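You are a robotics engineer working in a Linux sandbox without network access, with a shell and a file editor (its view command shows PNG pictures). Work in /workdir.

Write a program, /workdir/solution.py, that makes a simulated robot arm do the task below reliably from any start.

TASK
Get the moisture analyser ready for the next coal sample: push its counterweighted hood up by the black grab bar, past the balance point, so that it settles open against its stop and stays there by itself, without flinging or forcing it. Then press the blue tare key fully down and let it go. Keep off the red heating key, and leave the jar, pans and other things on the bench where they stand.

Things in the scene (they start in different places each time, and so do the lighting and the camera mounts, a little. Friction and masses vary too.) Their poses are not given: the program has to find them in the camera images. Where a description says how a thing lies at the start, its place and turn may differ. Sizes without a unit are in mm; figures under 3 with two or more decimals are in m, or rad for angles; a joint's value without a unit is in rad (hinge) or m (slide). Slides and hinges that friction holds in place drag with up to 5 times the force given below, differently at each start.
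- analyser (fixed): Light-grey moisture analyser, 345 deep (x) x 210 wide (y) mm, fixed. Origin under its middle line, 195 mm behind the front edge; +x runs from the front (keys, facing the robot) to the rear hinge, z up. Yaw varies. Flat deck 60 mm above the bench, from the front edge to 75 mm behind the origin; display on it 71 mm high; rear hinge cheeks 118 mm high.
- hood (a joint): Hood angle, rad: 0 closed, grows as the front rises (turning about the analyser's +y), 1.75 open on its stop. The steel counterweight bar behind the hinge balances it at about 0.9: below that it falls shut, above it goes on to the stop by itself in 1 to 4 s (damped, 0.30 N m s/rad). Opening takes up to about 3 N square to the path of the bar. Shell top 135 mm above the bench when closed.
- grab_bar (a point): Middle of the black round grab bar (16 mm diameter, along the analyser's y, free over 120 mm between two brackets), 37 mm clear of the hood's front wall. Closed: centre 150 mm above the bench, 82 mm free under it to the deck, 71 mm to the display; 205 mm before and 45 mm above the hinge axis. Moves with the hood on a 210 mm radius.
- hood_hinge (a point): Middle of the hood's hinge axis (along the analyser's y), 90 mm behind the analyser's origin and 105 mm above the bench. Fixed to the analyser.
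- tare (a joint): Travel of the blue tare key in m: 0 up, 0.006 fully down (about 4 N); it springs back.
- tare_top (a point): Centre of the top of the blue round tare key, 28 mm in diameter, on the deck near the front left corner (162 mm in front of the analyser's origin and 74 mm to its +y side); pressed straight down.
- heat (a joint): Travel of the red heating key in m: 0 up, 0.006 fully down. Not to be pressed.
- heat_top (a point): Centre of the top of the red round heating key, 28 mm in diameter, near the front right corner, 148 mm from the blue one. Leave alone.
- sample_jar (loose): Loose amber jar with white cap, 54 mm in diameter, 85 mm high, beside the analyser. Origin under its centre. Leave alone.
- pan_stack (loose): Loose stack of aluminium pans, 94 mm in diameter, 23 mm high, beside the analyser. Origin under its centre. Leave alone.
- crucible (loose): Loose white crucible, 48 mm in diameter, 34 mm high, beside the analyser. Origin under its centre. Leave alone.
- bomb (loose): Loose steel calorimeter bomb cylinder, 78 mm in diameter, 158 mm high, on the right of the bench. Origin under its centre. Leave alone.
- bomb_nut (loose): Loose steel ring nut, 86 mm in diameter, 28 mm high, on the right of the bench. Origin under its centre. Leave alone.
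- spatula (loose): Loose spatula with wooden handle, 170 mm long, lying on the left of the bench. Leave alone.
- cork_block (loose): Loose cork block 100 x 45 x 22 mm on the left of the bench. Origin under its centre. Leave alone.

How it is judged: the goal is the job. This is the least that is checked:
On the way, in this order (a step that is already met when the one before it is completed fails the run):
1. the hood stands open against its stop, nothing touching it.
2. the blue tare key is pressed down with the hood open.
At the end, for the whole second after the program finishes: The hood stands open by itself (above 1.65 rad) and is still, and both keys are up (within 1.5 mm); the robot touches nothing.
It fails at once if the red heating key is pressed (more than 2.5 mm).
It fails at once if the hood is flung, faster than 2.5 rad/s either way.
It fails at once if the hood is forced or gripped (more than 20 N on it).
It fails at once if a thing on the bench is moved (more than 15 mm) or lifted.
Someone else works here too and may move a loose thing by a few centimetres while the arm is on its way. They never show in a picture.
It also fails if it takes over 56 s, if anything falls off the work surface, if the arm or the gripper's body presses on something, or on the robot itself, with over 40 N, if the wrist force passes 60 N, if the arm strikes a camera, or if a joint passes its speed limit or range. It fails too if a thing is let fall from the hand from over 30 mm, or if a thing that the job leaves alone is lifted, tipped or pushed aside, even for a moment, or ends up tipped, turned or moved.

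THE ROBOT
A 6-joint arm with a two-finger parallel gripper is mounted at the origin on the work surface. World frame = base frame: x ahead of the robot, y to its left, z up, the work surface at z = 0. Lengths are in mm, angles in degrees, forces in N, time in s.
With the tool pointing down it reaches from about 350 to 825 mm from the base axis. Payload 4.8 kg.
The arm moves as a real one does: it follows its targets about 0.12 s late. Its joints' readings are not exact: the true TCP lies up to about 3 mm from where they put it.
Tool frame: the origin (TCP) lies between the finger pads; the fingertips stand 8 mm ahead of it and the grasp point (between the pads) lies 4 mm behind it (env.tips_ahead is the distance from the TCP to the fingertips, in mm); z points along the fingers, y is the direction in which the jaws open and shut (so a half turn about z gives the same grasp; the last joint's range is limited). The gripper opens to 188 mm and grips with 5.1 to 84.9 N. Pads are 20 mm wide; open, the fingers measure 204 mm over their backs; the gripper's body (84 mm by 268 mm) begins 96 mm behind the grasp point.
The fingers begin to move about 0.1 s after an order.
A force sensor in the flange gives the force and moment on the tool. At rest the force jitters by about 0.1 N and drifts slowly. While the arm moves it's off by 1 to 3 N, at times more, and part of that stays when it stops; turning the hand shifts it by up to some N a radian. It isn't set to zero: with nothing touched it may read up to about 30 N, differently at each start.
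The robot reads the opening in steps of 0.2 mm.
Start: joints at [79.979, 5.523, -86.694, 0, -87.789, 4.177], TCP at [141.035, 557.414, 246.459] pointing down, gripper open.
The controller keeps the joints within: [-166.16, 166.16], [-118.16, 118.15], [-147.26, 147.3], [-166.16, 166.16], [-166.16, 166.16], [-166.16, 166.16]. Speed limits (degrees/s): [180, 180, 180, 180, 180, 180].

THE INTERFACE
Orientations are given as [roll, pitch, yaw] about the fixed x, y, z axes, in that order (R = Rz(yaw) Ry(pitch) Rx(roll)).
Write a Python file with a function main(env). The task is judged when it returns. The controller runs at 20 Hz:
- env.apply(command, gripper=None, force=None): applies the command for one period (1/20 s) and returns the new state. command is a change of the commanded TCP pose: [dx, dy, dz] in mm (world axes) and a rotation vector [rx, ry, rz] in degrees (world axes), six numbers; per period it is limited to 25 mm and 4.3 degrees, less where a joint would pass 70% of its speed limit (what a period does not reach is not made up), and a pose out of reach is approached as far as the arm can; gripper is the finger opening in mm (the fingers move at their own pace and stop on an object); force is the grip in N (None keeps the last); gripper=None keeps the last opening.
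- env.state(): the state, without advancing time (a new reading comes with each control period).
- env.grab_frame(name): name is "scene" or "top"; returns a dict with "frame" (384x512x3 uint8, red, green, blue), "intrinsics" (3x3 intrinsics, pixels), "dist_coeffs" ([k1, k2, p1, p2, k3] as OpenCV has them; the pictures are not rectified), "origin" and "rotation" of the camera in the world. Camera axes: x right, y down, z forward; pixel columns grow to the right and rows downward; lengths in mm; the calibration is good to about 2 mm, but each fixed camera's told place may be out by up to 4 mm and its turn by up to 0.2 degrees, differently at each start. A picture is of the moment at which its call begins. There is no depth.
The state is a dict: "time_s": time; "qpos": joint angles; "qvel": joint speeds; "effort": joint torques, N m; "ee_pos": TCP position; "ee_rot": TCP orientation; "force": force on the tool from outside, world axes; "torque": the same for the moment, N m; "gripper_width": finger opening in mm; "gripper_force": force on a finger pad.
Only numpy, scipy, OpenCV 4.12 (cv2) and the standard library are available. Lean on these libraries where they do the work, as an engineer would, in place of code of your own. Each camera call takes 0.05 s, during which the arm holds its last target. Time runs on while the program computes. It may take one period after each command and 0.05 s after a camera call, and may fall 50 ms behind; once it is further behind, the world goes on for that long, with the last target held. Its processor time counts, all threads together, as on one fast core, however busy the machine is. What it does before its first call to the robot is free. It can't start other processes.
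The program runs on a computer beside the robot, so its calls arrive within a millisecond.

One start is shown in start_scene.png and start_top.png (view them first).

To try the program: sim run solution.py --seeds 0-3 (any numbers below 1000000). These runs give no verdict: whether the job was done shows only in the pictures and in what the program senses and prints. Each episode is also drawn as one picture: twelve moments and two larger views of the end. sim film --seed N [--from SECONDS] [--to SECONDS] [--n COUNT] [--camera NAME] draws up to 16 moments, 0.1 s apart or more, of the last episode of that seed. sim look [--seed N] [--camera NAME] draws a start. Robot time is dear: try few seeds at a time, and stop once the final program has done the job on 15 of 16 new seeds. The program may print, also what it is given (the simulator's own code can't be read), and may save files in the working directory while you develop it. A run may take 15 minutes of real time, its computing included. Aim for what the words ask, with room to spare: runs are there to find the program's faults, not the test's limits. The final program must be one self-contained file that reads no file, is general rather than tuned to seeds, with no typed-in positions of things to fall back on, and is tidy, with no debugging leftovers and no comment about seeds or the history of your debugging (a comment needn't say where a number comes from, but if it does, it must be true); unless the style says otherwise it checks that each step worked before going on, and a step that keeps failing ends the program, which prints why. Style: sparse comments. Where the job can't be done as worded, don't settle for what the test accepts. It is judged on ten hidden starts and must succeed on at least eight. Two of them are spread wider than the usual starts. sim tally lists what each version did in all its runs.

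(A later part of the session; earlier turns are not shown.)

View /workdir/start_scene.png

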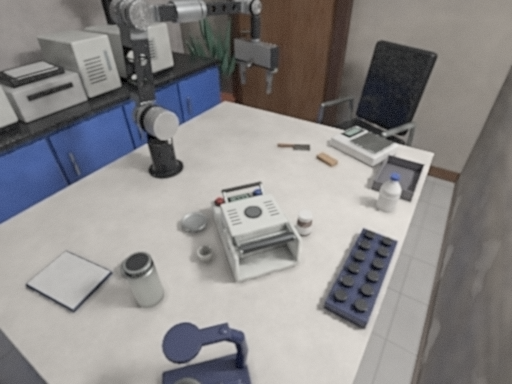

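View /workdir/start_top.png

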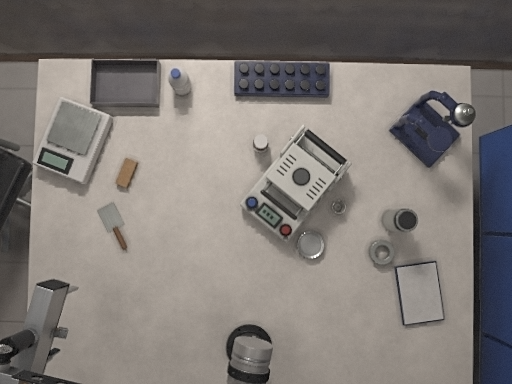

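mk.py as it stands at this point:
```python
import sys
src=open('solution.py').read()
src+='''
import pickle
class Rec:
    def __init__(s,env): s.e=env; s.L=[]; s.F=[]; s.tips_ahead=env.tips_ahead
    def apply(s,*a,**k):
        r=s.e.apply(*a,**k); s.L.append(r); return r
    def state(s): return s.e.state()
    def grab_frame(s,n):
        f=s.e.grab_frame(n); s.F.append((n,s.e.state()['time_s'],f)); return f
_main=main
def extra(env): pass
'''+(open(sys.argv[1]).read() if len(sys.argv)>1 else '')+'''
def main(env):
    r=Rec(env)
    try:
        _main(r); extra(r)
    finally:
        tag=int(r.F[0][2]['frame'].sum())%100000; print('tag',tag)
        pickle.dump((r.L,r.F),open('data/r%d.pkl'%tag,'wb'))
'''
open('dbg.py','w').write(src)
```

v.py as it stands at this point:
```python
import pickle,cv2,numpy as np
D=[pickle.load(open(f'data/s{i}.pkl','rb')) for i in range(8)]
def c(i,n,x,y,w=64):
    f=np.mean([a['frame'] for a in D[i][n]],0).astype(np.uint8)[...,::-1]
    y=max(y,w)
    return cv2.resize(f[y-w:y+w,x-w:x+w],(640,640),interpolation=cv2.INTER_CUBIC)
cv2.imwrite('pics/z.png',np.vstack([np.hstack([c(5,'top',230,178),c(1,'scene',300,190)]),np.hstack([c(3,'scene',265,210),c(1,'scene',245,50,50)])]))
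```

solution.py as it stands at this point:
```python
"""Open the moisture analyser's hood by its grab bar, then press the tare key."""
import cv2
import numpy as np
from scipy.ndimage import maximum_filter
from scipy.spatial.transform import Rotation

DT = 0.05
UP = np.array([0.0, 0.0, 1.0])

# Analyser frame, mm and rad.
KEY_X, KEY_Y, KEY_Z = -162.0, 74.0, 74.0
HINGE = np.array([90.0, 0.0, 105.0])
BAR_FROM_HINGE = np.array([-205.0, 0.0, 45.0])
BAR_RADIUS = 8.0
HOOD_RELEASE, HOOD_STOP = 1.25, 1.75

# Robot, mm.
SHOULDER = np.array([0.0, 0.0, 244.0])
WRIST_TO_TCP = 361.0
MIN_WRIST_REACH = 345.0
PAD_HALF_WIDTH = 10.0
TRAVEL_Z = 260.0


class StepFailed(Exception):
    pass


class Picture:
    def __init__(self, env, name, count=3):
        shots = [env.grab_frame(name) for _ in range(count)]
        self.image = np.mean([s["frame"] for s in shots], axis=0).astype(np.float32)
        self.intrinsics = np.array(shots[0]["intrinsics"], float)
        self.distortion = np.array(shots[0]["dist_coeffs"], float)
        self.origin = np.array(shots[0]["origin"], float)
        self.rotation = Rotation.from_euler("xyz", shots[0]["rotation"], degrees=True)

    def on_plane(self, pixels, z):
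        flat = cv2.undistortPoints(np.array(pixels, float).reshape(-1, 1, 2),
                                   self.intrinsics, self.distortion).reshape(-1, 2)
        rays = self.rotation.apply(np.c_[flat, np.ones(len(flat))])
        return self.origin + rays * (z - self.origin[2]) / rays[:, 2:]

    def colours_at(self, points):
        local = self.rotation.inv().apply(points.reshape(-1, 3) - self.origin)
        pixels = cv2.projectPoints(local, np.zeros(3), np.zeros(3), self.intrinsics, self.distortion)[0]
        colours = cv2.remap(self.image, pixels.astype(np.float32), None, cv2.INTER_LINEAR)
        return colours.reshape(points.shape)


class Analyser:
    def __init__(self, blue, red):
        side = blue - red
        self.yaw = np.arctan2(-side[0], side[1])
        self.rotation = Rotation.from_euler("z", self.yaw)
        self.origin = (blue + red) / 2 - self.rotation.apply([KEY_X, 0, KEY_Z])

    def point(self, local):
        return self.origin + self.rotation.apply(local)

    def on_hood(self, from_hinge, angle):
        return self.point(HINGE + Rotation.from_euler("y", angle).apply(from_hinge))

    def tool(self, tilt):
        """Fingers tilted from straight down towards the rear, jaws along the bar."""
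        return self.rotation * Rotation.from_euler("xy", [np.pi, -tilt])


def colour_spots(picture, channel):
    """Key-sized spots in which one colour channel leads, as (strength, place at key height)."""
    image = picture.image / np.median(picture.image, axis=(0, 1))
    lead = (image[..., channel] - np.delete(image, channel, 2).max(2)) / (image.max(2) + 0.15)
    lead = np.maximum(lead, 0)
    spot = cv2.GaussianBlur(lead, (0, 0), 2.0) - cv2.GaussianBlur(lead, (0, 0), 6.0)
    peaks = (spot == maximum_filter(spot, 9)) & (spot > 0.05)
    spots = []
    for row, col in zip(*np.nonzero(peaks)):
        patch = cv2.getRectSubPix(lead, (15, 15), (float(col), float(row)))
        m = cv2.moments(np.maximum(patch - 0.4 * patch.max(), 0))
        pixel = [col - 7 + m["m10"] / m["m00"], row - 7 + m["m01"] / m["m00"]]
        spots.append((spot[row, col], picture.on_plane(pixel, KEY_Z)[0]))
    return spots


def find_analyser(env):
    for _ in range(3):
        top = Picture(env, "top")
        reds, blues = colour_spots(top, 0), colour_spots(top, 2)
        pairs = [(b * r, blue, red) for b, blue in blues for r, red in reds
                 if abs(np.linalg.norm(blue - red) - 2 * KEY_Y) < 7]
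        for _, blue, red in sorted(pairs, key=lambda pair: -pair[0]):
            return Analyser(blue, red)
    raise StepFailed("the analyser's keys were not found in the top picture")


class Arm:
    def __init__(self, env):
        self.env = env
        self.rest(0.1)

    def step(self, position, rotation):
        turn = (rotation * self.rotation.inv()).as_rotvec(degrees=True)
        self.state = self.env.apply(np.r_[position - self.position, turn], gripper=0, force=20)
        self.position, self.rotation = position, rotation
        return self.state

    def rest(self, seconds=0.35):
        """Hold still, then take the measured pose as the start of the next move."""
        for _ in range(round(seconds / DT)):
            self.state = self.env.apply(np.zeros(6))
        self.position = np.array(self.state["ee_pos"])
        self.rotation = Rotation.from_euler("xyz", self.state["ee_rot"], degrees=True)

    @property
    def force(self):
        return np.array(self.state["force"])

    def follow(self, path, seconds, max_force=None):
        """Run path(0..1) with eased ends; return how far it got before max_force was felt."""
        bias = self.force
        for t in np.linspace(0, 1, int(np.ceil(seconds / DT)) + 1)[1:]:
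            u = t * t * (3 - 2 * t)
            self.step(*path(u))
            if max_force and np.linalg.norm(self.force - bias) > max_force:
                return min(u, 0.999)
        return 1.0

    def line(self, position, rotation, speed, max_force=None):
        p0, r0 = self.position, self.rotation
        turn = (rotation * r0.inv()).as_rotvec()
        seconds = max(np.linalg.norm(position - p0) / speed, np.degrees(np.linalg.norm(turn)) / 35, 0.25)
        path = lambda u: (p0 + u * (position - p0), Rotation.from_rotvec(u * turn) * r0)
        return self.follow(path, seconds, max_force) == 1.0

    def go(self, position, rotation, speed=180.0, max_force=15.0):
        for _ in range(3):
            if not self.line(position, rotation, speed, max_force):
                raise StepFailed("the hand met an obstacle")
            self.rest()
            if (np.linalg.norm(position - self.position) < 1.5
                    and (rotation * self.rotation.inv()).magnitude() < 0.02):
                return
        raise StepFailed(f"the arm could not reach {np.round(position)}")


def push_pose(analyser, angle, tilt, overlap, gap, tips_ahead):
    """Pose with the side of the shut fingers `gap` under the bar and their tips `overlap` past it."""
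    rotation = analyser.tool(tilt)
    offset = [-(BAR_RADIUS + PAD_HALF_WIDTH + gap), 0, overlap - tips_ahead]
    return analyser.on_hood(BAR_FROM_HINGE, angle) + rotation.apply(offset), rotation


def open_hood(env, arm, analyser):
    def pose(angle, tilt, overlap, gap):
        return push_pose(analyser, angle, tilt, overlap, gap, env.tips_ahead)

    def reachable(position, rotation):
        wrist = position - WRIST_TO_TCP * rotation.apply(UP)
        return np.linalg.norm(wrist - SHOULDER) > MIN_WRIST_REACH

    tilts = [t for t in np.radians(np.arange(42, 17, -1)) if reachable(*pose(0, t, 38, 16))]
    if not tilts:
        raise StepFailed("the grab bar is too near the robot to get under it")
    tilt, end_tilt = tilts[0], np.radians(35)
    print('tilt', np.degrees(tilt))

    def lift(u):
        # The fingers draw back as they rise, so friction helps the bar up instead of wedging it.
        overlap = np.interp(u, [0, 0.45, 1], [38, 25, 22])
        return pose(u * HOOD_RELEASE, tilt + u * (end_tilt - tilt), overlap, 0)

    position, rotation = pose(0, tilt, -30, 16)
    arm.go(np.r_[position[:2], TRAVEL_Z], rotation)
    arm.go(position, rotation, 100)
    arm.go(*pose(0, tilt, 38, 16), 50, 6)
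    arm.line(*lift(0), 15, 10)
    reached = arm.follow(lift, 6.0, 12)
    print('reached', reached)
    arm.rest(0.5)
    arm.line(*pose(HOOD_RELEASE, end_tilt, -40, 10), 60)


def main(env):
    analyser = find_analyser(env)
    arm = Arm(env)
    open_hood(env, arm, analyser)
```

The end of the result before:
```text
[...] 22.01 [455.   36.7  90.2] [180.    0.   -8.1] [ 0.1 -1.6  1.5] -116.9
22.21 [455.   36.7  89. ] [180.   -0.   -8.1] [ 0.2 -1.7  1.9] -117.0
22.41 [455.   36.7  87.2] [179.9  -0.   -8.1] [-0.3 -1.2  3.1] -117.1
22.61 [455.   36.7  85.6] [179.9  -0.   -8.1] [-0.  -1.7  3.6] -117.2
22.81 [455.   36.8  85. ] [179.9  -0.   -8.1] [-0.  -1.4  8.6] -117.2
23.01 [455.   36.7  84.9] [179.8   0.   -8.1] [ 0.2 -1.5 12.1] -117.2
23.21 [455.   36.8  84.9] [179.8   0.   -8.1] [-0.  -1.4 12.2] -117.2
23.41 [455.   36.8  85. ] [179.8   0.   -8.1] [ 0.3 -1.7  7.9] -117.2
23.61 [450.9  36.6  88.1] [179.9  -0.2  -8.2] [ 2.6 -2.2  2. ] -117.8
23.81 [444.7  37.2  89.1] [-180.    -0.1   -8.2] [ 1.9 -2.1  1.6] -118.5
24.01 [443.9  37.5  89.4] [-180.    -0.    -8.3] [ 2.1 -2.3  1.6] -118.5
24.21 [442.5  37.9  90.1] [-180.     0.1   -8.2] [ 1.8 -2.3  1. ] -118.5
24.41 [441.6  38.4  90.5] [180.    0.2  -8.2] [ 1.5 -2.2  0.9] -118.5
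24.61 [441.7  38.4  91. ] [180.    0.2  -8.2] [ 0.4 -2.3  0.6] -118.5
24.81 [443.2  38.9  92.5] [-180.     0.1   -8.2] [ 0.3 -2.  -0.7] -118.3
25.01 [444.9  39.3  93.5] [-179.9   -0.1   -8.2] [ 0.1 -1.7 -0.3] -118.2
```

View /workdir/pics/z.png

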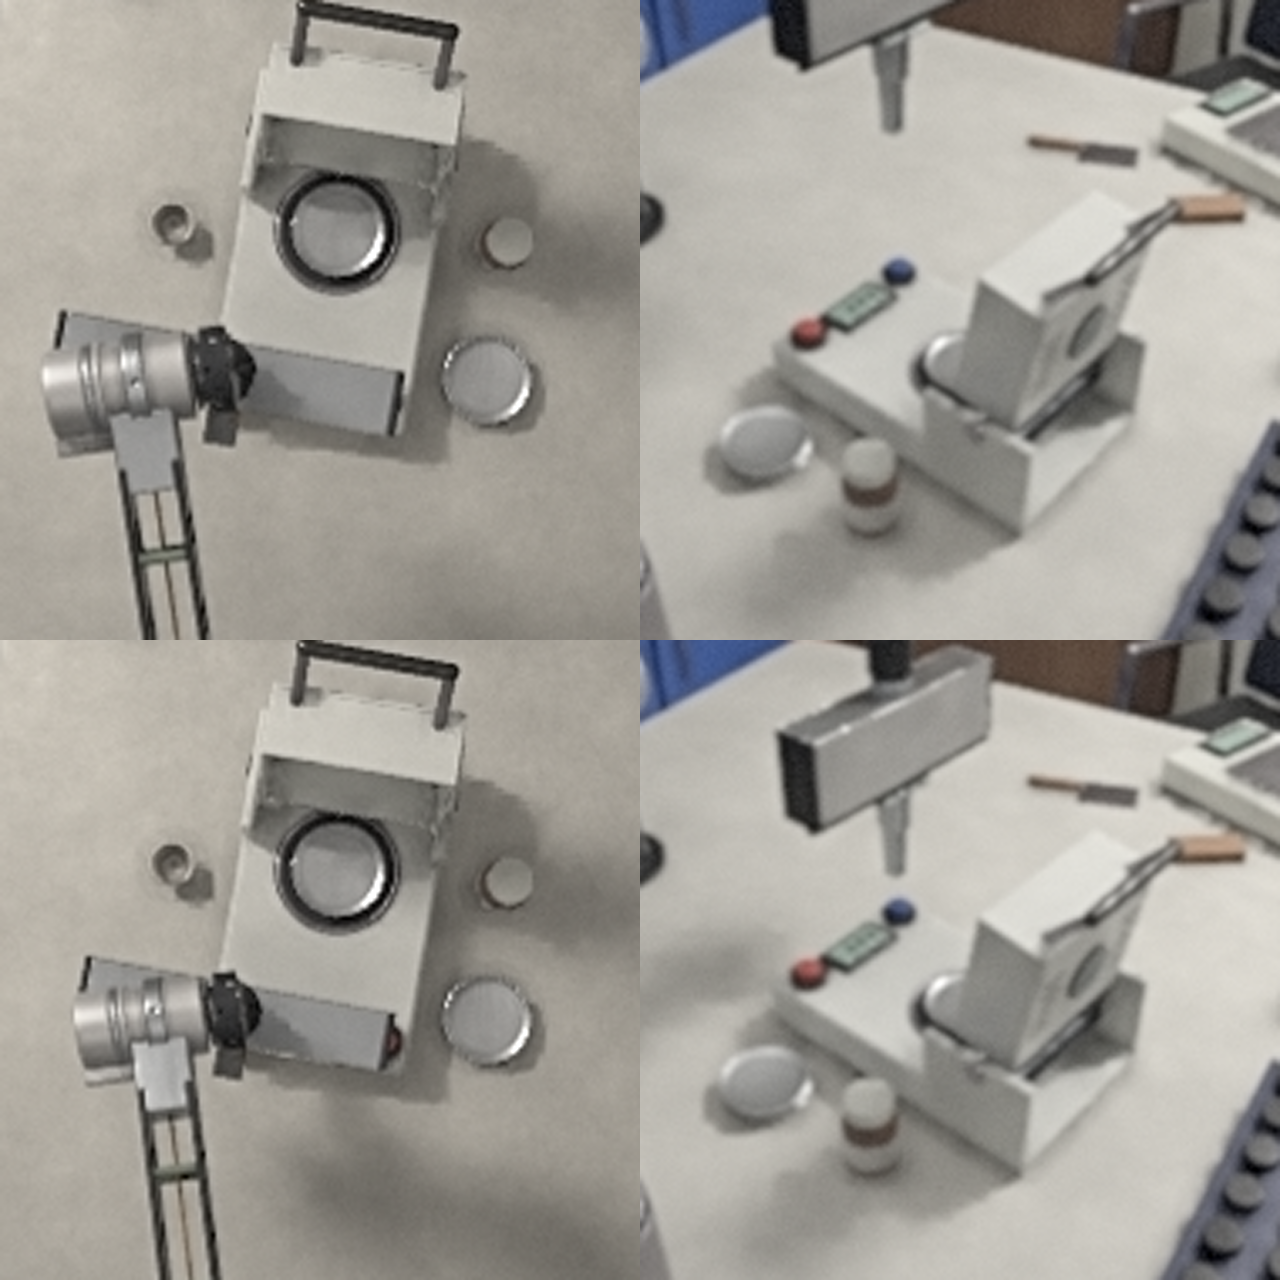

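```bash
cd /workdir; python3 - <<'E'
s=open('solution.py').read()
a=s.index('class Arm:'); b=s.index('def push_pose')
s=s[:a]+'''class Arm:
    """Moves the hand with the fingers shut; position and rotation are the commanded pose."""

    def __init__(self, env):
        self.env = env
        self.state = env.state()
        self.position, self.rotation = self.measured()

    def measured(self):
        return np.array(self.state["ee_pos"]), Rotation.from_euler("xyz", self.state["ee_rot"], degrees=True)

    @property
    def force(self):
        return np.array(self.state["force"])

    def step(self, position, rotation):
        turn = (rotation * self.rotation.inv()).as_rotvec(degrees=True)
        self.state = self.env.apply(np.r_[position - self.position, turn], gripper=0, force=20)
        self.position, self.rotation = position, rotation

    def rest(self, seconds):
        for _ in range(round(seconds / DT)):
            self.step(self.position, self.rotation)

    def follow(self, path, seconds, max_force=np.inf):
        """Run path(0..1) with eased ends. Returns None, or the place at which max_force was felt."""
        bias = self.force
        for t in np.linspace(0, 1, int(np.ceil(seconds / DT)) + 1)[1:]:
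            u = t * t * (3 - 2 * t)
            self.step(*path(u))
            if np.linalg.norm(self.force - bias) > max_force:
                return u
        return None

    def line(self, position, rotation, speed, max_force=np.inf):
        p0, r0 = self.position, self.rotation
        turn = (rotation * r0.inv()).as_rotvec()
        seconds = max(np.linalg.norm(position - p0) / speed, np.degrees(np.linalg.norm(turn)) / 35, 0.3)

        def path(u):
            return p0 + u * (position - p0), Rotation.from_rotvec(u * turn) * r0

        return self.follow(path, seconds, max_force) is None

    def go(self, position, rotation, speed=180.0, tolerance=6.0):
        for _ in range(3):
            if not self.line(position, rotation, speed, 15.0):
                raise StepFailed("the hand met an obstacle")
            self.rest(0.35)
            p, r = self.measured()
            if np.linalg.norm(position - p) < tolerance and (rotation * r.inv()).magnitude() < 0.03:
                return
            self.position, self.rotation = p, r
        raise StepFailed(f"the arm could not reach {np.round(position)}")


'''+s[b:]
s=s.replace("-162.0, 74.0, 74.0","-162.0, 74.0, 82.0").replace("arm.go(position, rotation, 100)","arm.go(position, rotation, 100, 2.5)").replace("arm.go(*pose(0, tilt, 38, 16), 50, 6)","arm.line(*pose(0, tilt, 38, 16), 50, 6)")
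open('solution.py','w').write(s)
E
cat > x1.py <<'E'
def _main(env):
    print(env.state()['ee_pos'])
    a=find_analyser(env); Picture(env,'scene'); arm=Arm(env); open_hood(env,arm,a)
    key=a.point([KEY_X,KEY_Y,KEY_Z]); r=a.tool(0)
    arm.go(key+UP*190,r); Picture(env,'top');Picture(env,'scene')
    for off in([0,0,0],[-12,0,0],[12,0,0],[0,12,0],[0,-12,0]):
        p=key+a.rotation.apply(off)+UP*22
        arm.go(p,r,100,2.5); b=arm.force; out=[]
        for i in range(70):
            arm.step(arm.position-UP*.6,r); s=arm.state; f=(arm.force-b)[2]; out.append((round(s['ee_pos'][2]-8,1),round(f,1)))
            if f>8: break
        arm.rest(.25); print(off,' '.join('%.1f:%.1f'%o for o in out[8:]),'|',(arm.measured()[0]-p).round(1),(arm.force-b).round(1))
        arm.line(p,r,60)
E
python3 mk.py x1.py; sim run dbg.py --seeds 4
```

```text
seed 4: ran (37.21 s, 0.06 s of it while the program computed)
  peaks (forces smoothed over 0.04 s; joint_speed as a share of its limit): {'wrist_N': 13.83, 'joint_speed': 0.19}
  printed:
    [139.82134269 558.86760467 243.3278334 ]
    tilt 42.0
    reached None
    [0, 0, 0] 92.6:0.1 92.0:-0.3 91.4:-0.2 90.8:-0.1 90.2:-0.1 89.6:0.2 89.0:-0.0 88.4:0.1 87.8:0.3 87.2:0.1 86.6:0.2 86.0:-0.3 85.4:0.1 84.8:0.2 84.2:-0.1 83.6:-0.1 83.2:1.0 82.7:1.3 82.2:1.3 81.6:1.8 81.0:1.7 80.4:2.3 79.8:2.7 79.2:2.8 78.6:3.2 78.0:3.2 77.5:3.5 77.4:6.7 77.3:9.6 | [ -0.1   1.2 -18.8] [-2.8 -0.4 13.1]
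    [-12, 0, 0] 94.4:-0.0 94.1:-0.1 93.7:0.3 93.0:0.2 92.0:0.3 91.0:0.4 90.1:0.4 89.2:0.5 88.4:0.5 87.7:-0.0 86.9:-0.1 86.2:0.5 85.6:0.3 84.9:0.3 84.3:0.3 83.7:0.4 83.2:1.4 82.8:1.7 82.2:2.0 81.6:2.3 81.0:2.2 80.4:2.5 79.9:2.8 79.3:3.2 78.7:3.4 78.1:3.7 77.5:4.3 77.3:6.8 77.3:9.3 | [ -0.1   1.1 -18.8] [-0.2  0.3 12.1]
    [12, 0, 0] 94.7:0.0 94.1:0.7 93.1:-0.3 92.1:-0.2 91.2:0.1 90.4:0.4 89.6:0.4 88.9:0.3 88.1:0.1 87.5:-0.1 86.8:-0.2 86.1:-0.2 85.5:-0.2 84.9:-0.2 84.3:0.3 83.7:0.3 83.2:1.9 82.8:1.7 82.2:1.7 81.6:2.4 81.0:2.5 80.5:2.9 79.9:3.0 79.3:2.9 78.7:3.4 78.1:3.6 77.5:3.9 77.4:6.8 77.3:8.9 | [ -0.    1.1 -18.8] [-0.6 -0.1 11.4]
    [0, 12, 0] 96.4:0.6 96.1:1.1 95.3:0.4 94.4:0.4 93.1:0.3 91.9:0.2 90.7:0.5 89.7:0.4 88.7:0.8 87.9:0.7 87.1:0.8 86.4:1.0 85.7:0.9 85.0:0.9 84.4:0.8 83.7:1.1 83.2:2.0 82.8:2.2 82.2:2.7 81.6:2.9 81.1:2.8 80.5:3.1 79.9:3.3 79.3:3.6 78.7:4.1 78.1:4.3 77.5:4.7 77.4:6.8 77.3:9.1 | [ -0.1   1.5 -18.8] [-0.6  0.3 11.8]
    [0, -12, 0] 94.4:0.2 94.1:0.5 93.8:0.9 93.0:0.8 92.0:-0.1 91.0:0.5 90.1:0.4 89.2:0.6 88.4:0.5 87.6:0.3 86.9:0.3 86.2:0.0 85.6:0.5 84.9:0.6 84.3:1.0 83.7:0.5 83.2:2.0 82.8:1.7 82.2:1.7 81.6:1.8 81.0:2.7 80.4:3.0 79.8:3.4 79.2:3.8 78.6:4.0 78.0:4.4 77.4:4.9 77.3:8.4 | [ -0.    1.1 -18.8] [-4.  -1.  12.5]
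    tag 58559
seed 4 drawn, picture: /workdir/pics/film_11_4.png
1 run
```

```bash
cd /workdir; cat > hv.py <<'E'
import pickle,sys,numpy as np,cv2
from solution import *
np.set_printoptions(precision=2,suppress=True,linewidth=220)
class E:
    def __init__(s,fr): s.fr=list(fr)
    def grab_frame(s,n): return s.fr.pop(0)[2]
ims=[]
for tag in sys.argv[1:]:
    L,F=pickle.load(open(f'data/r{tag}.pkl','rb'))
    a=find_analyser(E(F))
    for nm,i in(('top',6),('scene',9)):
        P=Picture(E(F[i:]),nm)
        ang=np.arange(0,2.3,.005); ys=np.arange(-130,130,1.)
        pts=np.array([a.on_hood(BAR_FROM_HINGE+np.outer(ys,[0,1,0]),t) for t in ang])
        im=np.array([P.colours_at(p) for p in pts]); im[350,::6]=(255,0,0); ims.append(im)
    ims.append(cv2.resize(F[6][2]['frame'][40:240,160:360],(460,460)))
cv2.imwrite('pics/z.png',np.hstack(ims)[...,::-1].astype(np.uint8))
E
python3 hv.py 2322 58559
```

View /workdir/pics/z.png

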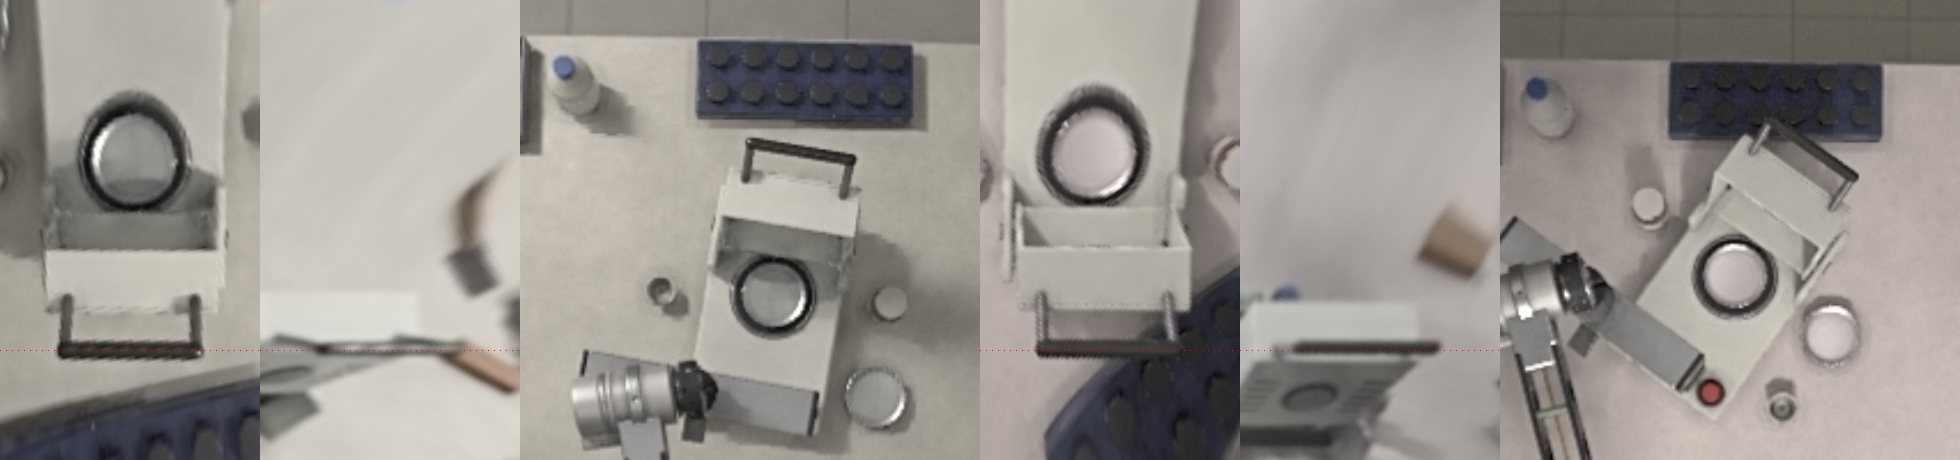

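```bash
cd /workdir; cat > solution.py <<'E'
"""Push the moisture analyser's hood open by its grab bar, then press the tare key."""
import cv2
import numpy as np
from scipy.ndimage import grey_closing, maximum_filter
from scipy.spatial.transform import Rotation

DT = 0.05
UP = np.array([0.0, 0.0, 1.0])

# Analyser frame, mm and rad.
KEY_X, KEY_Y, KEY_Z = -162.0, 74.0, 83.0
KEY_TRAVEL = 6.0
HINGE = np.array([90.0, 0.0, 105.0])
BAR_FROM_HINGE = np.array([-205.0, 0.0, 45.0])
BAR_RADIUS = 8.0
HOOD_RELEASE, HOOD_STOP = 1.25, 1.75
MIN_BAR_CONTRAST = 0.25

# Robot, mm and N.
SHOULDER = np.array([0.0, 0.0, 244.0])
WRIST_TO_TCP = 361.0
MIN_WRIST_REACH = 345.0
PAD_HALF_WIDTH = 10.0
TRAVEL_Z = 260.0
PRESS_FORCE = 8.0


class StepFailed(Exception):
    pass


class Picture:
    def __init__(self, env, name):
        shots = [env.grab_frame(name) for _ in range(3)]
        self.image = np.mean([s["frame"] for s in shots], axis=0).astype(np.float32)
        self.intrinsics = np.array(shots[0]["intrinsics"], float)
        self.distortion = np.array(shots[0]["dist_coeffs"], float)
        self.origin = np.array(shots[0]["origin"], float)
        self.rotation = Rotation.from_euler("xyz", shots[0]["rotation"], degrees=True)

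    def on_plane(self, pixel, z):
        flat = cv2.undistortPoints(np.array([[pixel]], float), self.intrinsics, self.distortion)
        ray = self.rotation.apply(np.r_[flat.ravel(), 1.0])
        return self.origin + ray * (z - self.origin[2]) / ray[2]

    def colours_at(self, points):
        local = self.rotation.inv().apply(points.reshape(-1, 3) - self.origin)
        pixels = cv2.projectPoints(local, np.zeros(3), np.zeros(3), self.intrinsics, self.distortion)[0]
        return cv2.remap(self.image, pixels.astype(np.float32), None, cv2.INTER_LINEAR).reshape(points.shape)


class Analyser:
    def __init__(self, blue, red):
        side = blue - red
        self.rotation = Rotation.from_euler("z", np.arctan2(-side[0], side[1]))
        self.origin = (blue + red) / 2 - self.rotation.apply([KEY_X, 0, KEY_Z])
        self.tare = self.origin + self.rotation.apply([KEY_X, KEY_Y, KEY_Z])

    def bar(self, angle):
        return self.origin + self.rotation.apply(HINGE + Rotation.from_euler("y", angle).apply(BAR_FROM_HINGE))

    def tool(self, tilt):
        """Fingers tilted from straight down towards the rear, jaws along the bar."""
        return self.rotation * Rotation.from_euler("xy", [np.pi, -tilt])


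class Arm:
    """Moves the hand with the fingers shut; position and rotation are the commanded pose."""

    def __init__(self, env):
        self.env = env
        self.state = env.state()
        self.position, self.rotation = self.measured()

    def measured(self):
        return np.array(self.state["ee_pos"]), Rotation.from_euler("xyz", self.state["ee_rot"], degrees=True)

    @property
    def force(self):
        return np.array(self.state["force"])

    def step(self, position, rotation):
        turn = (rotation * self.rotation.inv()).as_rotvec(degrees=True)
        self.state = self.env.apply(np.r_[position - self.position, turn], gripper=0, force=20)
        self.position, self.rotation = position, rotation

    def rest(self, seconds):
        for _ in range(round(seconds / DT)):
            self.step(self.position, self.rotation)

    def follow(self, path, seconds, max_force=np.inf):
        """Run path(0..1) with eased ends. Returns None, or the place at which max_force was felt."""
        bias = self.force
        for t in np.linspace(0, 1, int(np.ceil(seconds / DT)) + 1)[1:]:
            u = t * t * (3 - 2 * t)
            self.step(*path(u))
            if np.linalg.norm(self.force - bias) > max_force:
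                return u
        return None

    def line(self, position, rotation, speed, max_force=np.inf):
        """Move straight; False if max_force was felt on the way."""
        p0, r0 = self.position, self.rotation
        turn = (rotation * r0.inv()).as_rotvec()
        seconds = max(np.linalg.norm(position - p0) / speed, np.degrees(np.linalg.norm(turn)) / 35, 0.3)

        def path(u):
            return p0 + u * (position - p0), Rotation.from_rotvec(u * turn) * r0

        return self.follow(path, seconds, max_force) is None

    def go(self, position, rotation, speed=180.0, tolerance=6.0):
        """Move through free space and check the arrival."""
        for _ in range(3):
            if not self.line(position, rotation, speed, 15.0):
                raise StepFailed("the hand met an obstacle")
            self.rest(0.35)
            p, r = self.measured()
            if np.linalg.norm(position - p) < tolerance and (rotation * r.inv()).magnitude() < 0.03:
                return
            self.position, self.rotation = p, r
        raise StepFailed(f"the arm could not reach {np.round(position)}")


def colour_spots(picture, channel):
    """Key-sized spots in which one colour channel leads, as (strength, place at key height)."""
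    image = picture.image / np.median(picture.image, axis=(0, 1))
    lead = (image[..., channel] - np.delete(image, channel, 2).max(2)) / (image.max(2) + 0.15)
    lead = np.maximum(lead, 0)
    spot = cv2.GaussianBlur(lead, (0, 0), 2.0) - cv2.GaussianBlur(lead, (0, 0), 6.0)
    peaks = (spot == maximum_filter(spot, 9)) & (spot > 0.04)
    spots = []
    for row, col in zip(*np.nonzero(peaks)):
        patch = cv2.getRectSubPix(lead, (15, 15), (float(col), float(row)))
        m = cv2.moments(np.maximum(patch - 0.4 * patch.max(), 0))
        pixel = [col - 7 + m["m10"] / m["m00"], row - 7 + m["m01"] / m["m00"]]
        spots.append((spot[row, col], picture.on_plane(pixel, KEY_Z)))
    return spots


def bar_contrast(picture, analyser, angle):
    """Log contrast of a thin dark line within 12 mm of where the bar lies at this hood angle."""
    centre = analyser.bar(angle)
    along = analyser.rotation.apply([0.0, 1.0, 0.0])
    across = np.cross(along, centre - picture.origin)
    across /= np.linalg.norm(across)
    offsets = np.arange(-40, 41, 2)
    points = centre + offsets[:, None, None] * across + np.arange(-50, 51, 4)[:, None] * along
    profile = np.log(picture.colours_at(points).max(2) + 5).mean(1)
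    return (grey_closing(profile, 15) - profile)[abs(offsets) <= 12].max()


def find_analyser(env):
    """Locate the analyser by its two keys; the shut hood's bar must lie where they put it."""
    for _ in range(3):
        top = Picture(env, "top")
        reds, blues = colour_spots(top, 0), colour_spots(top, 2)
        pairs = [(b * r, blue, red) for b, blue in blues for r, red in reds
                 if abs(np.linalg.norm(blue - red) - 2 * KEY_Y) < 7]
        for _, blue, red in sorted(pairs, key=lambda pair: -pair[0]):
            analyser = Analyser(blue, red)
            if bar_contrast(top, analyser, 0.0) > MIN_BAR_CONTRAST:
                return analyser
    raise StepFailed("the analyser's keys and grab bar were not found in the top picture")


def contrast_at_stop(env, analyser):
    return np.array([bar_contrast(Picture(env, name), analyser, HOOD_STOP) for name in ("top", "scene")])


def hood_is_open(env, arm, analyser, contrast_when_shut):
    """True once the bar shows at the stop, to either camera, in two looks running."""
    seen = 0
    for _ in range(6):
        gain = contrast_at_stop(env, analyser) - contrast_when_shut
        seen = seen + 1 if gain.max() > MIN_BAR_CONTRAST else 0
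        if seen == 2:
            return True
        arm.rest(0.25)
    return False


def push_hood(env, arm, analyser):
    """Slide the shut fingers under the bar, carry it past the balance point and withdraw."""
    def pose(angle, tilt, overlap, gap):
        # The side of the fingers lies `gap` under the bar, their tips `overlap` past it.
        rotation = analyser.tool(tilt)
        offset = [-(BAR_RADIUS + PAD_HALF_WIDTH + gap), 0, overlap - env.tips_ahead]
        return analyser.bar(angle) + rotation.apply(offset), rotation

    def elbow_allows(position, rotation):
        wrist = position - WRIST_TO_TCP * rotation.apply(UP)
        return np.linalg.norm(wrist - SHOULDER) > MIN_WRIST_REACH

    outside, inside, clear = -30, 38, 18
    tilts = [t for t in np.radians(np.arange(42, 17, -1)) if elbow_allows(*pose(0, t, inside, clear))]
    if not tilts:
        raise StepFailed("the grab bar is too near the robot to get under it")
    tilt, end_tilt = tilts[0], np.radians(35)

    def lift(u):
        # The fingers draw back as they rise, so friction helps the bar up instead of wedging it.
        overlap = np.interp(u, [0, 0.45, 1], [inside, 25, 22])
        return pose(u * HOOD_RELEASE, tilt + u * (end_tilt - tilt), overlap, 0)

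    entry, rotation = pose(0, tilt, outside, clear)
    arm.go(np.r_[entry[:2], TRAVEL_Z], rotation)
    arm.go(entry, rotation, 100, 3.0)
    if arm.line(*pose(0, tilt, inside, clear), 50, 8.0) and arm.line(*lift(0), 15, 10.0):
        blocked_at = arm.follow(lift, 6.0, 12.0)
        if blocked_at is None:
            arm.rest(0.4)
            arm.line(*pose(HOOD_RELEASE, end_tilt, -40, 10), 60)
            return
        # Lower the hood rather than let it drop.
        arm.follow(lambda u: lift(blocked_at * (1 - u)), 1.0 + 3.0 * blocked_at)
    print("The fingers met too much resistance at the grab bar; backing out.")
    arm.line(*pose(0, tilt, inside / 2, clear), 40)
    arm.line(entry, rotation, 60)
    arm.line(np.r_[entry[:2], TRAVEL_Z], rotation, 120)


def open_hood(env, arm, analyser):
    contrast_when_shut = contrast_at_stop(env, analyser)
    for _ in range(2):
        push_hood(env, arm, analyser)
        arm.go(np.r_[analyser.tare[:2], TRAVEL_Z], analyser.tool(0))
        if hood_is_open(env, arm, analyser, contrast_when_shut):
            return
    raise StepFailed("the hood was not seen open against its stop after two pushes")


def press_once(env, arm, analyser):
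    """Press until the force rises; True if a spring was felt and then a stop at the key's depth."""
    rotation = analyser.tool(0)
    above = analyser.tare + (env.tips_ahead + 14) * UP
    arm.go(above, rotation, 130, 3.0)
    bias = arm.force
    depths, forces = [], []
    for drop in np.arange(0.5, 34, 0.5):
        arm.step(above - drop * UP, rotation)
        depths.append(KEY_Z + env.tips_ahead - arm.measured()[0][2])
        forces.append((arm.force - bias)[2])
        if forces[-1] > PRESS_FORCE:
            break
    arm.rest(0.3)
    arm.line(above, rotation, 40)
    depths, forces = np.array(depths), np.array(forces)
    to_stop = depths[-1] - depths
    on_spring = forces[(to_stop > 1) & (to_stop < 4)]
    in_air = forces[to_stop > KEY_TRAVEL + 1]
    return (forces[-1] > PRESS_FORCE and abs(depths[-1] - KEY_TRAVEL) < 6
            and on_spring.size > 0 and in_air.size > 0
            and np.median(on_spring) - np.median(in_air) > 1.0)


def press_tare(env, arm, analyser):
    pressed = any(press_once(env, arm, analyser) for _ in range(2))
    arm.go(np.r_[analyser.tare[:2], TRAVEL_Z], analyser.tool(0))
    if not pressed:
        raise StepFailed("the tare key was not felt to go fully down in two presses")


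def main(env):
    try:
        analyser = find_analyser(env)
        arm = Arm(env)
        open_hood(env, arm, analyser)
        press_tare(env, arm, analyser)
        print("The hood is open and the tare key has been pressed.")
    except StepFailed as reason:
        print(f"Stopped: {reason}.")
E
cat > t1.py <<'E'
import pickle,sys,numpy as np,cv2
from solution import *
np.set_printoptions(precision=2,suppress=True,linewidth=220)
class E:
    def __init__(s,fr): s.fr=list(fr)
    def grab_frame(s,n): return s.fr.pop(0)
for i in range(8):
    D=pickle.load(open(f'data/s{i}.pkl','rb'));a=find_analyser(E(D['top']));P=Picture(E(D['top']),'')
    print(i,a.origin,'%.2f'%bar_contrast(P,a,0),contrast_at_stop(E(D['top']+D['scene']),a),[[round(float(s),2) for s,p in colour_spots(P,c) if np.linalg.norm(p-a.tare)<170] for c in(0,2)])
for tag in(2322,58559):
    L,F=pickle.load(open(f'data/r{tag}.pkl','rb'));F=[f[2] for f in F];a=find_analyser(E(F))
    print(contrast_at_stop(E(F),a),contrast_at_stop(E(F[6:]),a))
E
python3 t1.py
cat > t2.py <<'E'
import numpy as np, solution as S, ik
from scipy.spatial.transform import Rotation as R
from multiprocessing import Pool
np.set_printoptions(precision=0,suppress=True,linewidth=220)
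class E:
    tips_ahead=8
    def __init__(s): s.q=np.array([79.979, 5.523, -86.694, 0, -87.789, 4.177]); s.p,s.r=ik.fk(s.q); s.T=[]
    def state(s): return dict(ee_pos=s.p,ee_rot=s.r.as_euler('xyz',degrees=True),force=np.zeros(3))
    def apply(s,c,**k):
        s.p=s.p+c[:3]; s.r=R.from_rotvec(c[3:],degrees=True)*s.r; s.T.append((s.p,s.r)); return s.state()
def f(c):
    x,y,yaw=c; r=R.from_euler('z',yaw,degrees=True); o=np.array([x,y,0.])
    a=S.Analyser(o+r.apply([-162,74,83]),o+r.apply([-162,-74,83])); e=E(); arm=S.Arm(e)
    try: S.push_hood(e,arm,a)
    except S.StepFailed as z: return c,str(z)
    arm.go(np.r_[a.tare[:2],260],a.tool(0)); arm.go(a.tare,a.tool(0))
    q=e.q;Q=[];C=0
    for p,r in e.T[::8]: q,k=ik.ik(p,r,q);Q.append(q);C=max(C,k)
    Q=np.array(Q); tl=[np.degrees(np.arccos(-r.apply([0,0,1])[2])) for p,r in e.T]
    return c,round(tl[np.argmin([p[2] for p,r in e.T[:-40]])]),Q.min(0),Q.max(0),round(abs(np.diff(Q,axis=0)).max()/.4),round(C)
cs=[(x,y,w) for x in(540,700) for y in(-220,0,220) for w in(-60,-25,0,25,60)]
for r in Pool(4).map(f,cs): print(*r)
E
python3 t2.py
```

```text
0 [ 615.19 -155.76   -0.  ] 1.22 [0.07 0.03] [[0.22], [0.18]]
1 [637.54 147.8   -0.  ] 1.08 [0. 0.] [[0.24], [0.17]]
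2 [ 576.34 -172.43    0.  ] 1.20 [0.   0.19] [[0.22], [0.18]]
3 [605.5  -59.56  -0.  ] 0.74 [0.   0.04] [[0.21], [0.16]]
4 [661.44 -34.63   0.  ] 1.24 [0.02 0.01] [[0.23], [0.17]]
5 [598.76  52.16   0.  ] 1.11 [0.   0.02] [[0.23], [0.18]]
6 [593.04 -62.23   0.  ] 0.70 [0. 0.] [[0.19], [0.13]]
7 [618.94 133.29   0.  ] 0.70 [0.01 0.03] [[0.22], [0.18]]
[0.   0.04] [1.26 0.52]
[0.02 0.01] [0.56 0.98]
(540, -220, -60) 42 [  -7.  -35. -138.  -49.  -90.    4.] [ 80.   5. -87.  -0. -60. 104.] 37 0
(540, -220, -25) 26 [ -16.  -55. -141.  -13.  -91.    4.] [ 80.   5. -87.   0. -51.  31.] 49 0
(540, -220, 0) 33 [ -44.  -65. -138.   -9.  -92.  -51.] [ 80.   5. -87.  26. -51.  16.] 75 0
(540, -220, 25) 42 [ -63.  -63. -134.   -5.  -91. -101.] [ 80.   5. -87.  46. -67.   7.] 99 0
(540, -220, 60) 42 [ -57.  -50. -128.   -1. -104. -121.] [ 80.  24. -75.  38. -70.   4.] 77 0
(540, 0, -60) 42 [  19.  -14. -122.  -42.  -92.    4.] [ 80.   7. -87.  -0. -70. 122.] 43 0
(540, 0, -25) 28 [  14.  -43. -143.  -27.  -90.    4.] [ 80.   5. -87.  -0. -59.  69.] 34 0
(540, 0, 0) 20 [   6.  -48. -141.   -8.  -92.    4.] [ 80.   5. -87.   0. -53.  21.] 41 0
(540, 0, 25) 28 [ -23.  -53. -138.   -4.  -94.  -52.] [ 80.   5. -87.  22. -58.   8.] 58 0
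(540, 0, 60) 42 [ -43.  -45. -126.   -1.  -93. -113.] [ 80.   5. -87.  43. -71.   4.] 72 0
(540, 220, -60) 42 [  40.    0.  -96.  -36. -102.    4.] [ 80.  24. -71.   0. -73. 129.] 46 0
(540, 220, -25) 42 [  38.  -18. -129.  -47.  -89.    4.] [ 80.   7. -87.  -0. -66. 112.] 50 0
(540, 220, 0) 33 [  34.  -42. -143.  -33.  -90.    4.] [ 80.   5. -87.  -0. -52.  68.] 38 0
(540, 220, 25) 26 [  27.  -46. -140.   -6.  -91.    2.] [ 80.   5. -87.  -0. -51.  13.] 38 0
(540, 220, 60) 42 [ -17.  -41. -129.   -1.  -91.  -92.] [ 80.   5. -87.  46. -60.   4.] 61 0
(700, -220, -60) 42 [  -5.  -23. -119.  -51.  -92.    4.] [ 80.  26. -66.  -0. -55. 102.] 34 0
(700, -220, -25) 42 [ -12.  -46. -138.  -35.  -89.    4.] [ 80.  12. -83.  -0. -24.  47.] 40 0
(700, -220, 0) 42 [ -32.  -52. -132.   -9.  -89.  -54.] [ 80.   9. -84.  37. -33.  11.] 55 0
(700, -220, 25) 42 [ -47.  -47. -128.   -4.  -89.  -91.] [ 80.  14. -76.  47. -57.   4.] 64 0
(700, -220, 60) 42 [ -47.  -37. -121.   -0. -101. -110.] [ 80.  38. -54.  41. -72.   4.] 58 0
(700, 0, -60) 42 [  14.   -8. -106.  -45.  -93.    4.] [ 80.  29. -61.  -0. -70. 114.] 38 0
(700, 0, -25) 42 [  10.  -30. -134.  -52.  -90.    4.] [ 80.  14. -81.  -0. -41.  86.] 34 0
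(700, 0, 0) 42 [   4.  -45. -142.  -14.  -89.    4.] [ 80.   6. -87.  -0. -23.  18.] 41 0
(700, 0, 25) 42 [ -23.  -43. -127.   -5.  -89.  -71.] [ 80.   5. -87.  44. -42.   5.] 51 0
(700, 0, 60) 42 [ -33.  -32. -118.   -0.  -89. -104.] [ 80.  19. -72.  44. -70.   4.] 53 0
(700, 220, -60) 42 [  31.    2.  -93.  -40. -100.    4.] [ 80.  42. -38.   0. -81. 118.] 42 0
(700, 220, -25) 42 [  29.  -11. -115.  -51.  -92.    4.] [ 80.  26. -66.  -0. -55. 102.] 42 0
(700, 220, 0) 42 [  25.  -27. -135.  -49.  -90.    4.] [ 80.  15. -79.  -0. -32.  73.] 35 0
(700, 220, 25) 42 [  15.  -35. -134.   -7.  -89.  -20.] [ 80.   9. -86.  15. -23.   7.] 36 0
(700, 220, 60) 42 [ -12.  -25. -114.   -1.  -89.  -91.] [ 80.  14. -76.  47. -58.   4.] 45 0
/workdir/t2.py:19: RuntimeWarning: invalid value encountered in arccos
  Q=np.array(Q); tl=[np.degrees(np.arccos(-r.apply([0,0,1])[2])) for p,r in e.T]
/workdir/t2.py:19: RuntimeWarning: invalid value encountered in arccos
  Q=np.array(Q); tl=[np.degrees(np.arccos(-r.apply([0,0,1])[2])) for p,r in e.T]
/workdir/t2.py:19: RuntimeWarning: invalid value encountered in arccos
  Q=np.array(Q); tl=[np.degrees(np.arccos(-r.apply([0,0,1])[2])) for p,r in e.T]
/workdir/t2.py:19: RuntimeWarning: invalid value encountered in arccos
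  Q=np.array(Q); tl=[np.degrees(np.arccos(-r.apply([0,0,1])[2])) for p,r in e.T]
```

```bash
cd /workdir; cat > x2.py <<'E'
_c=contrast_at_stop
def contrast_at_stop(env,a):
    r=_c(env,a); print('contrast',r.round(2),'t %.1f'%env.state()['time_s']); return r
_f=Arm.follow
def follow(self,path,seconds,max_force=np.inf):
    n=len(self.env.L); b=self.force; r=_f(self,path,seconds,max_force)
    m=max(np.linalg.norm(s['force']-b) for s in self.env.L[n:])
    print('%.1f/%s'%(m,max_force),end=' '); return r
Arm.follow=follow
_p=press_once
def press_once(env,arm,a):
    n=len(env.L); r=_p(env,arm,a); print('press',r,'bottom %.1f'%(min(s['ee_pos'][2] for s in env.L[n:])-8),a.origin.round(0),a.rotation.as_euler('xyz',degrees=True)[2].round(0)); return r
E
python3 mk.py x2.py; sim run dbg.py --seeds 100-103
```

```text
seed 100: ran (26.26 s, 0.06 s of it while the program computed)
  peaks (forces smoothed over 0.04 s; joint_speed as a share of its limit): {'wrist_N': 10.23, 'joint_speed': 0.23}
  printed:
    contrast [0. 0.] t 0.5
    4.9/15.0 2.2/15.0 0.9/15.0 1.4/8.0 0.8/10.0 3.6/12.0 1.9/inf 3.6/15.0 contrast [0.39 1.37] t 18.6
    contrast [0.39 1.37] t 19.2
    1.8/15.0 12.4/inf press True bottom 76.9 [632. -70.   0.] -6.0
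    2.2/15.0 The hood is open and the tare key has been pressed.
    tag 73473
seed 101: ran (26.82 s, 0.07 s of it while the program computed)
  peaks (forces smoothed over 0.04 s; joint_speed as a share of its limit): {'wrist_N': 14.1, 'joint_speed': 0.33}
  printed:
    contrast [0.04 0.07] t 0.5
    5.3/15.0 1.8/15.0 0.6/15.0 1.4/8.0 1.3/10.0 3.5/12.0 1.3/inf 2.9/15.0 contrast [0.45 0.73] t 19.1
    contrast [0.45 0.73] t 19.7
    2.3/15.0 14.5/inf press True bottom 76.9 [667. -39.   0.] 24.0
    2.7/15.0 The hood is open and the tare key has been pressed.
    tag 27814
seed 102: ran (25.61 s, 0.06 s of it while the program computed)
  peaks (forces smoothed over 0.04 s; joint_speed as a share of its limit): {'wrist_N': 11.62, 'joint_speed': 0.23}
  printed:
    contrast [0.   0.01] t 0.5
    2.0/15.0 1.9/15.0 0.9/15.0 1.3/8.0 1.1/10.0 4.7/12.0 1.2/inf 2.4/15.0 contrast [1.11 1.2 ] t 18.0
    contrast [1.11 1.19] t 18.5
    2.0/15.0 12.9/inf press True bottom 76.8 [591.  65.   0.] 3.0
    1.7/15.0 The hood is open and the tare key has been pressed.
    tag 42695
seed 103: ran (26.01 s, 0.06 s of it while the program computed)
  peaks (forces smoothed over 0.04 s; joint_speed as a share of its limit): {'wrist_N': 11.85, 'joint_speed': 0.23}
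  printed:
    contrast [0.14 0.03] t 0.5
    4.1/15.0 2.3/15.0 0.7/15.0 1.4/8.0 1.3/10.0 3.2/12.0 1.8/inf 2.5/15.0 contrast [0.84 1.11] t 18.3
    contrast [0.84 1.11] t 18.9
    1.7/15.0 12.8/inf press True bottom 76.9 [633.  38.   0.] 3.0
    1.9/15.0 The hood is open and the tare key has been pressed.
    tag 60380
seed 100 drawn, picture: /workdir/pics/film_15_100.png
seed 101 drawn, picture: /workdir/pics/film_15_101.png
seed 102 drawn, picture: /workdir/pics/film_15_102.png
seed 103 drawn, picture: /workdir/pics/film_15_103.png
4 run
```

```bash
cd /workdir; sim film --seed 101 --from 9 --to 17 --n 16 --camera scene
```

View /workdir/pics/film_15_101.png

```text
picture: /workdir/pics/part_0_101.png
```

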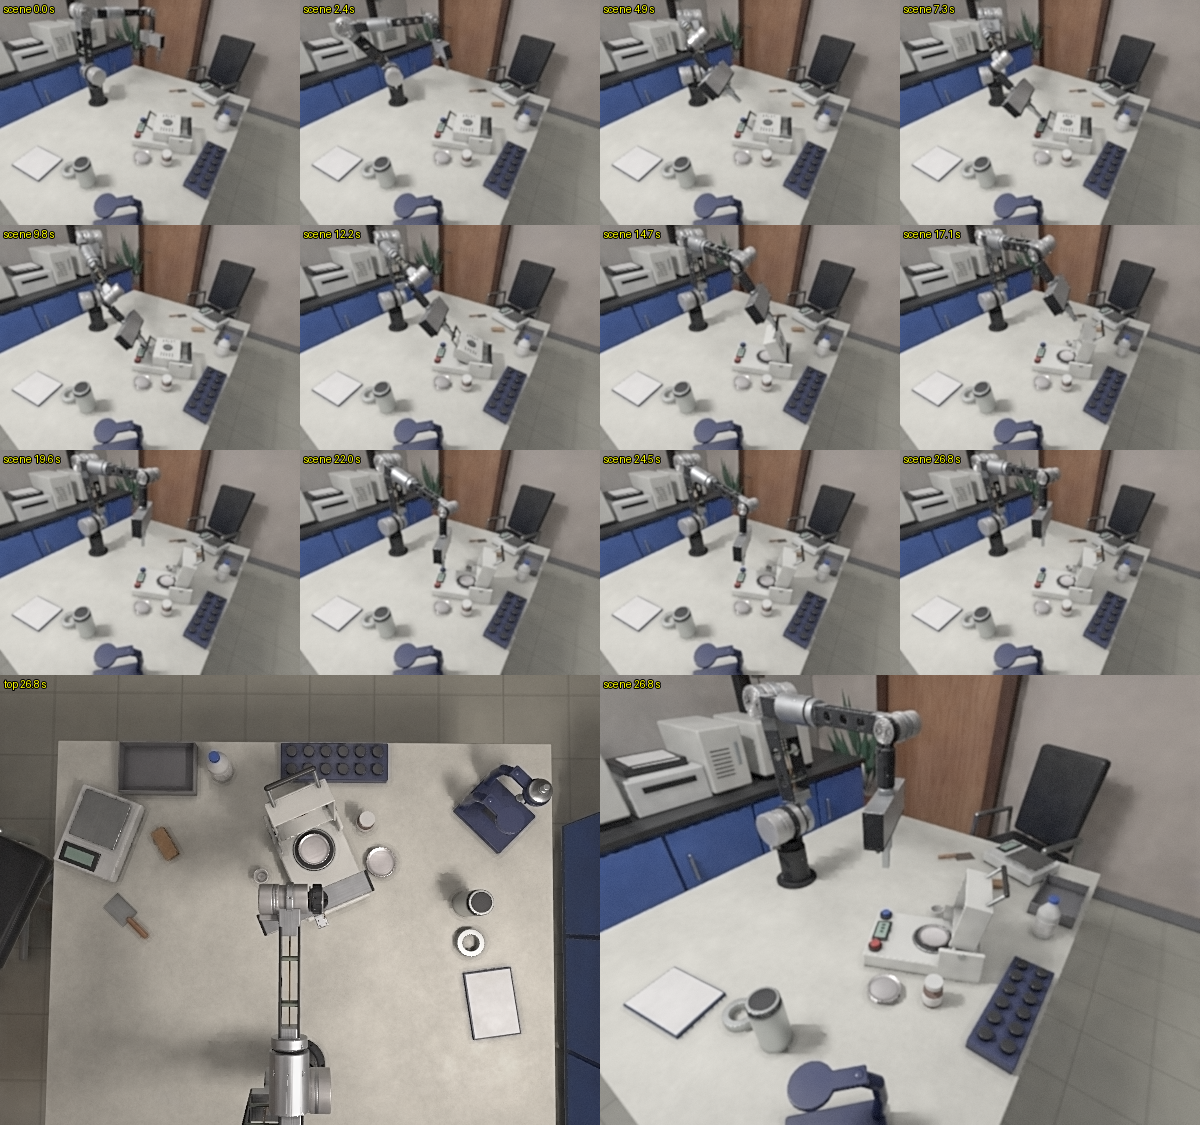

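View /workdir/pics/part_0_101.png

```bash
cd /workdir; for e in 10 -10; do cp x2.py x3.py; cat >> x3.py <<E
_fa=find_analyser
def find_analyser(env):
    a=_fa(env); d=a.rotation.apply([$e,0,0]); a.origin=a.origin+d; a.tare=a.tare+d; return a
E
python3 mk.py x3.py; sim run dbg.py --seeds 5; done
```

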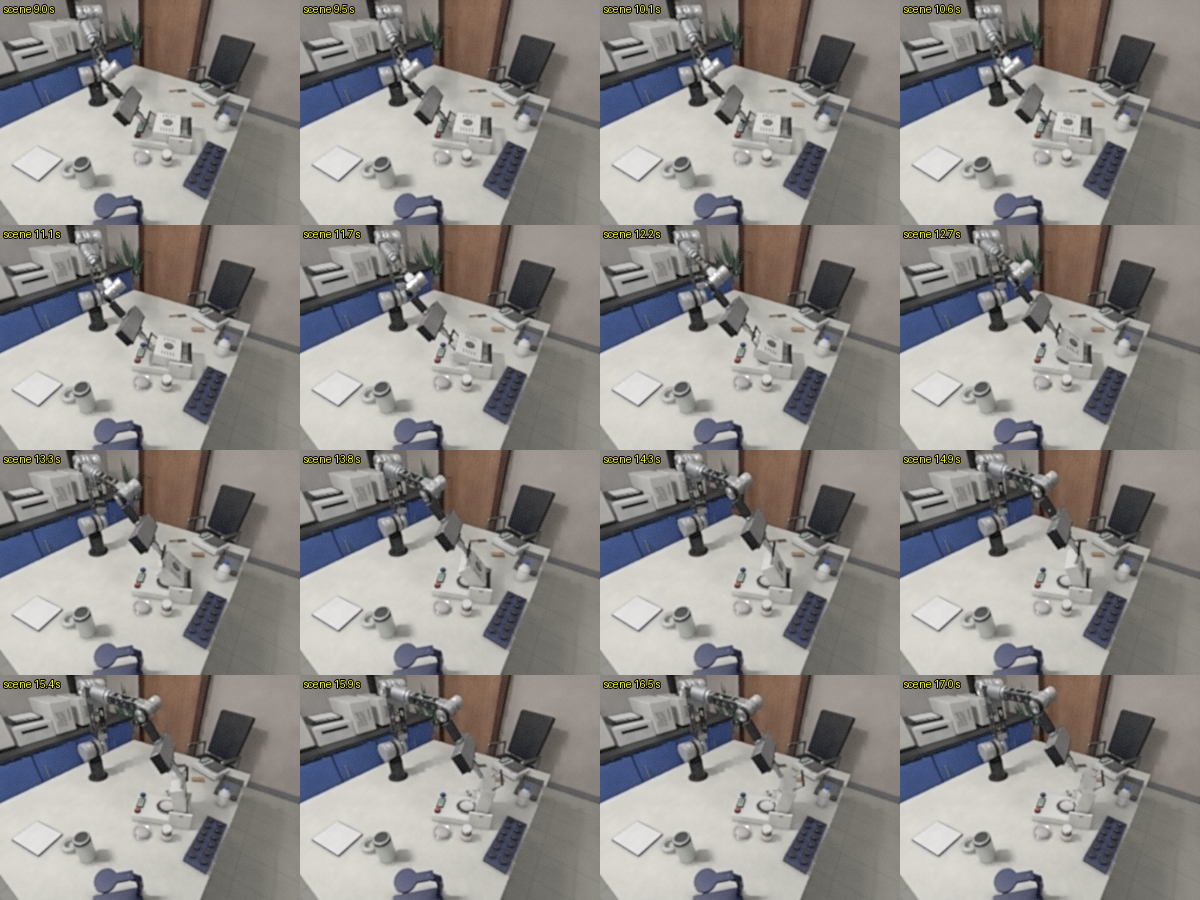

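```text
seed 5: ran (28.71 s, 0.06 s of it while the program computed)
  peaks (forces smoothed over 0.04 s; joint_speed as a share of its limit): {'wrist_N': 12.18, 'joint_speed': 0.31}
  printed:
    contrast [0.   0.02] t 0.5
    2.6/15.0 1.7/15.0 0.9/15.0 1.1/8.0 11.9/10.0 The fingers met too much resistance at the grab bar; backing out.
    12.3/inf 1.3/inf 1.4/inf 3.9/15.0 contrast [0.   0.01] t 12.5
    contrast [0.   0.02] t 13.1
    contrast [0.   0.01] t 13.6
    contrast [0.   0.01] t 14.2
    contrast [0.   0.02] t 14.7
    contrast [0.   0.02] t 15.3
    3.7/15.0 2.5/15.0 1.4/8.0 11.7/10.0 The fingers met too much resistance at the grab bar; backing out.
    12.6/inf 1.4/inf 1.6/inf 3.0/15.0 contrast [0.   0.01] t 24.4
    contrast [0.   0.02] t 25.0
    contrast [0.   0.01] t 25.5
    contrast [0.   0.02] t 26.1
    contrast [0.   0.01] t 26.6
    contrast [0.   0.01] t 27.2
    Stopped: the hood was not seen open against its stop after two pushes.
    tag 10907
seed 5 drawn, picture: /workdir/pics/film_16_5.png
1 run
seed 5: ran (25.72 s, 0.07 s of it while the program computed)
  peaks (forces smoothed over 0.04 s; joint_speed as a share of its limit): {'wrist_N': 10.65, 'joint_speed': 0.23}
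  printed:
    contrast [0. 0.] t 0.5
    2.8/15.0 1.6/15.0 0.6/15.0 2.0/8.0 1.3/10.0 10.4/12.0 1.9/inf 4.3/15.0 contrast [1.3 0.7] t 18.1
    contrast [1.31 0.69] t 18.6
    2.5/15.0 11.9/inf press True bottom 76.8 [589.  52.   0.] 2.0
    2.3/15.0 The hood is open and the tare key has been pressed.
    tag 10907
seed 5 drawn, picture: /workdir/pics/film_17_5.png
1 run
```

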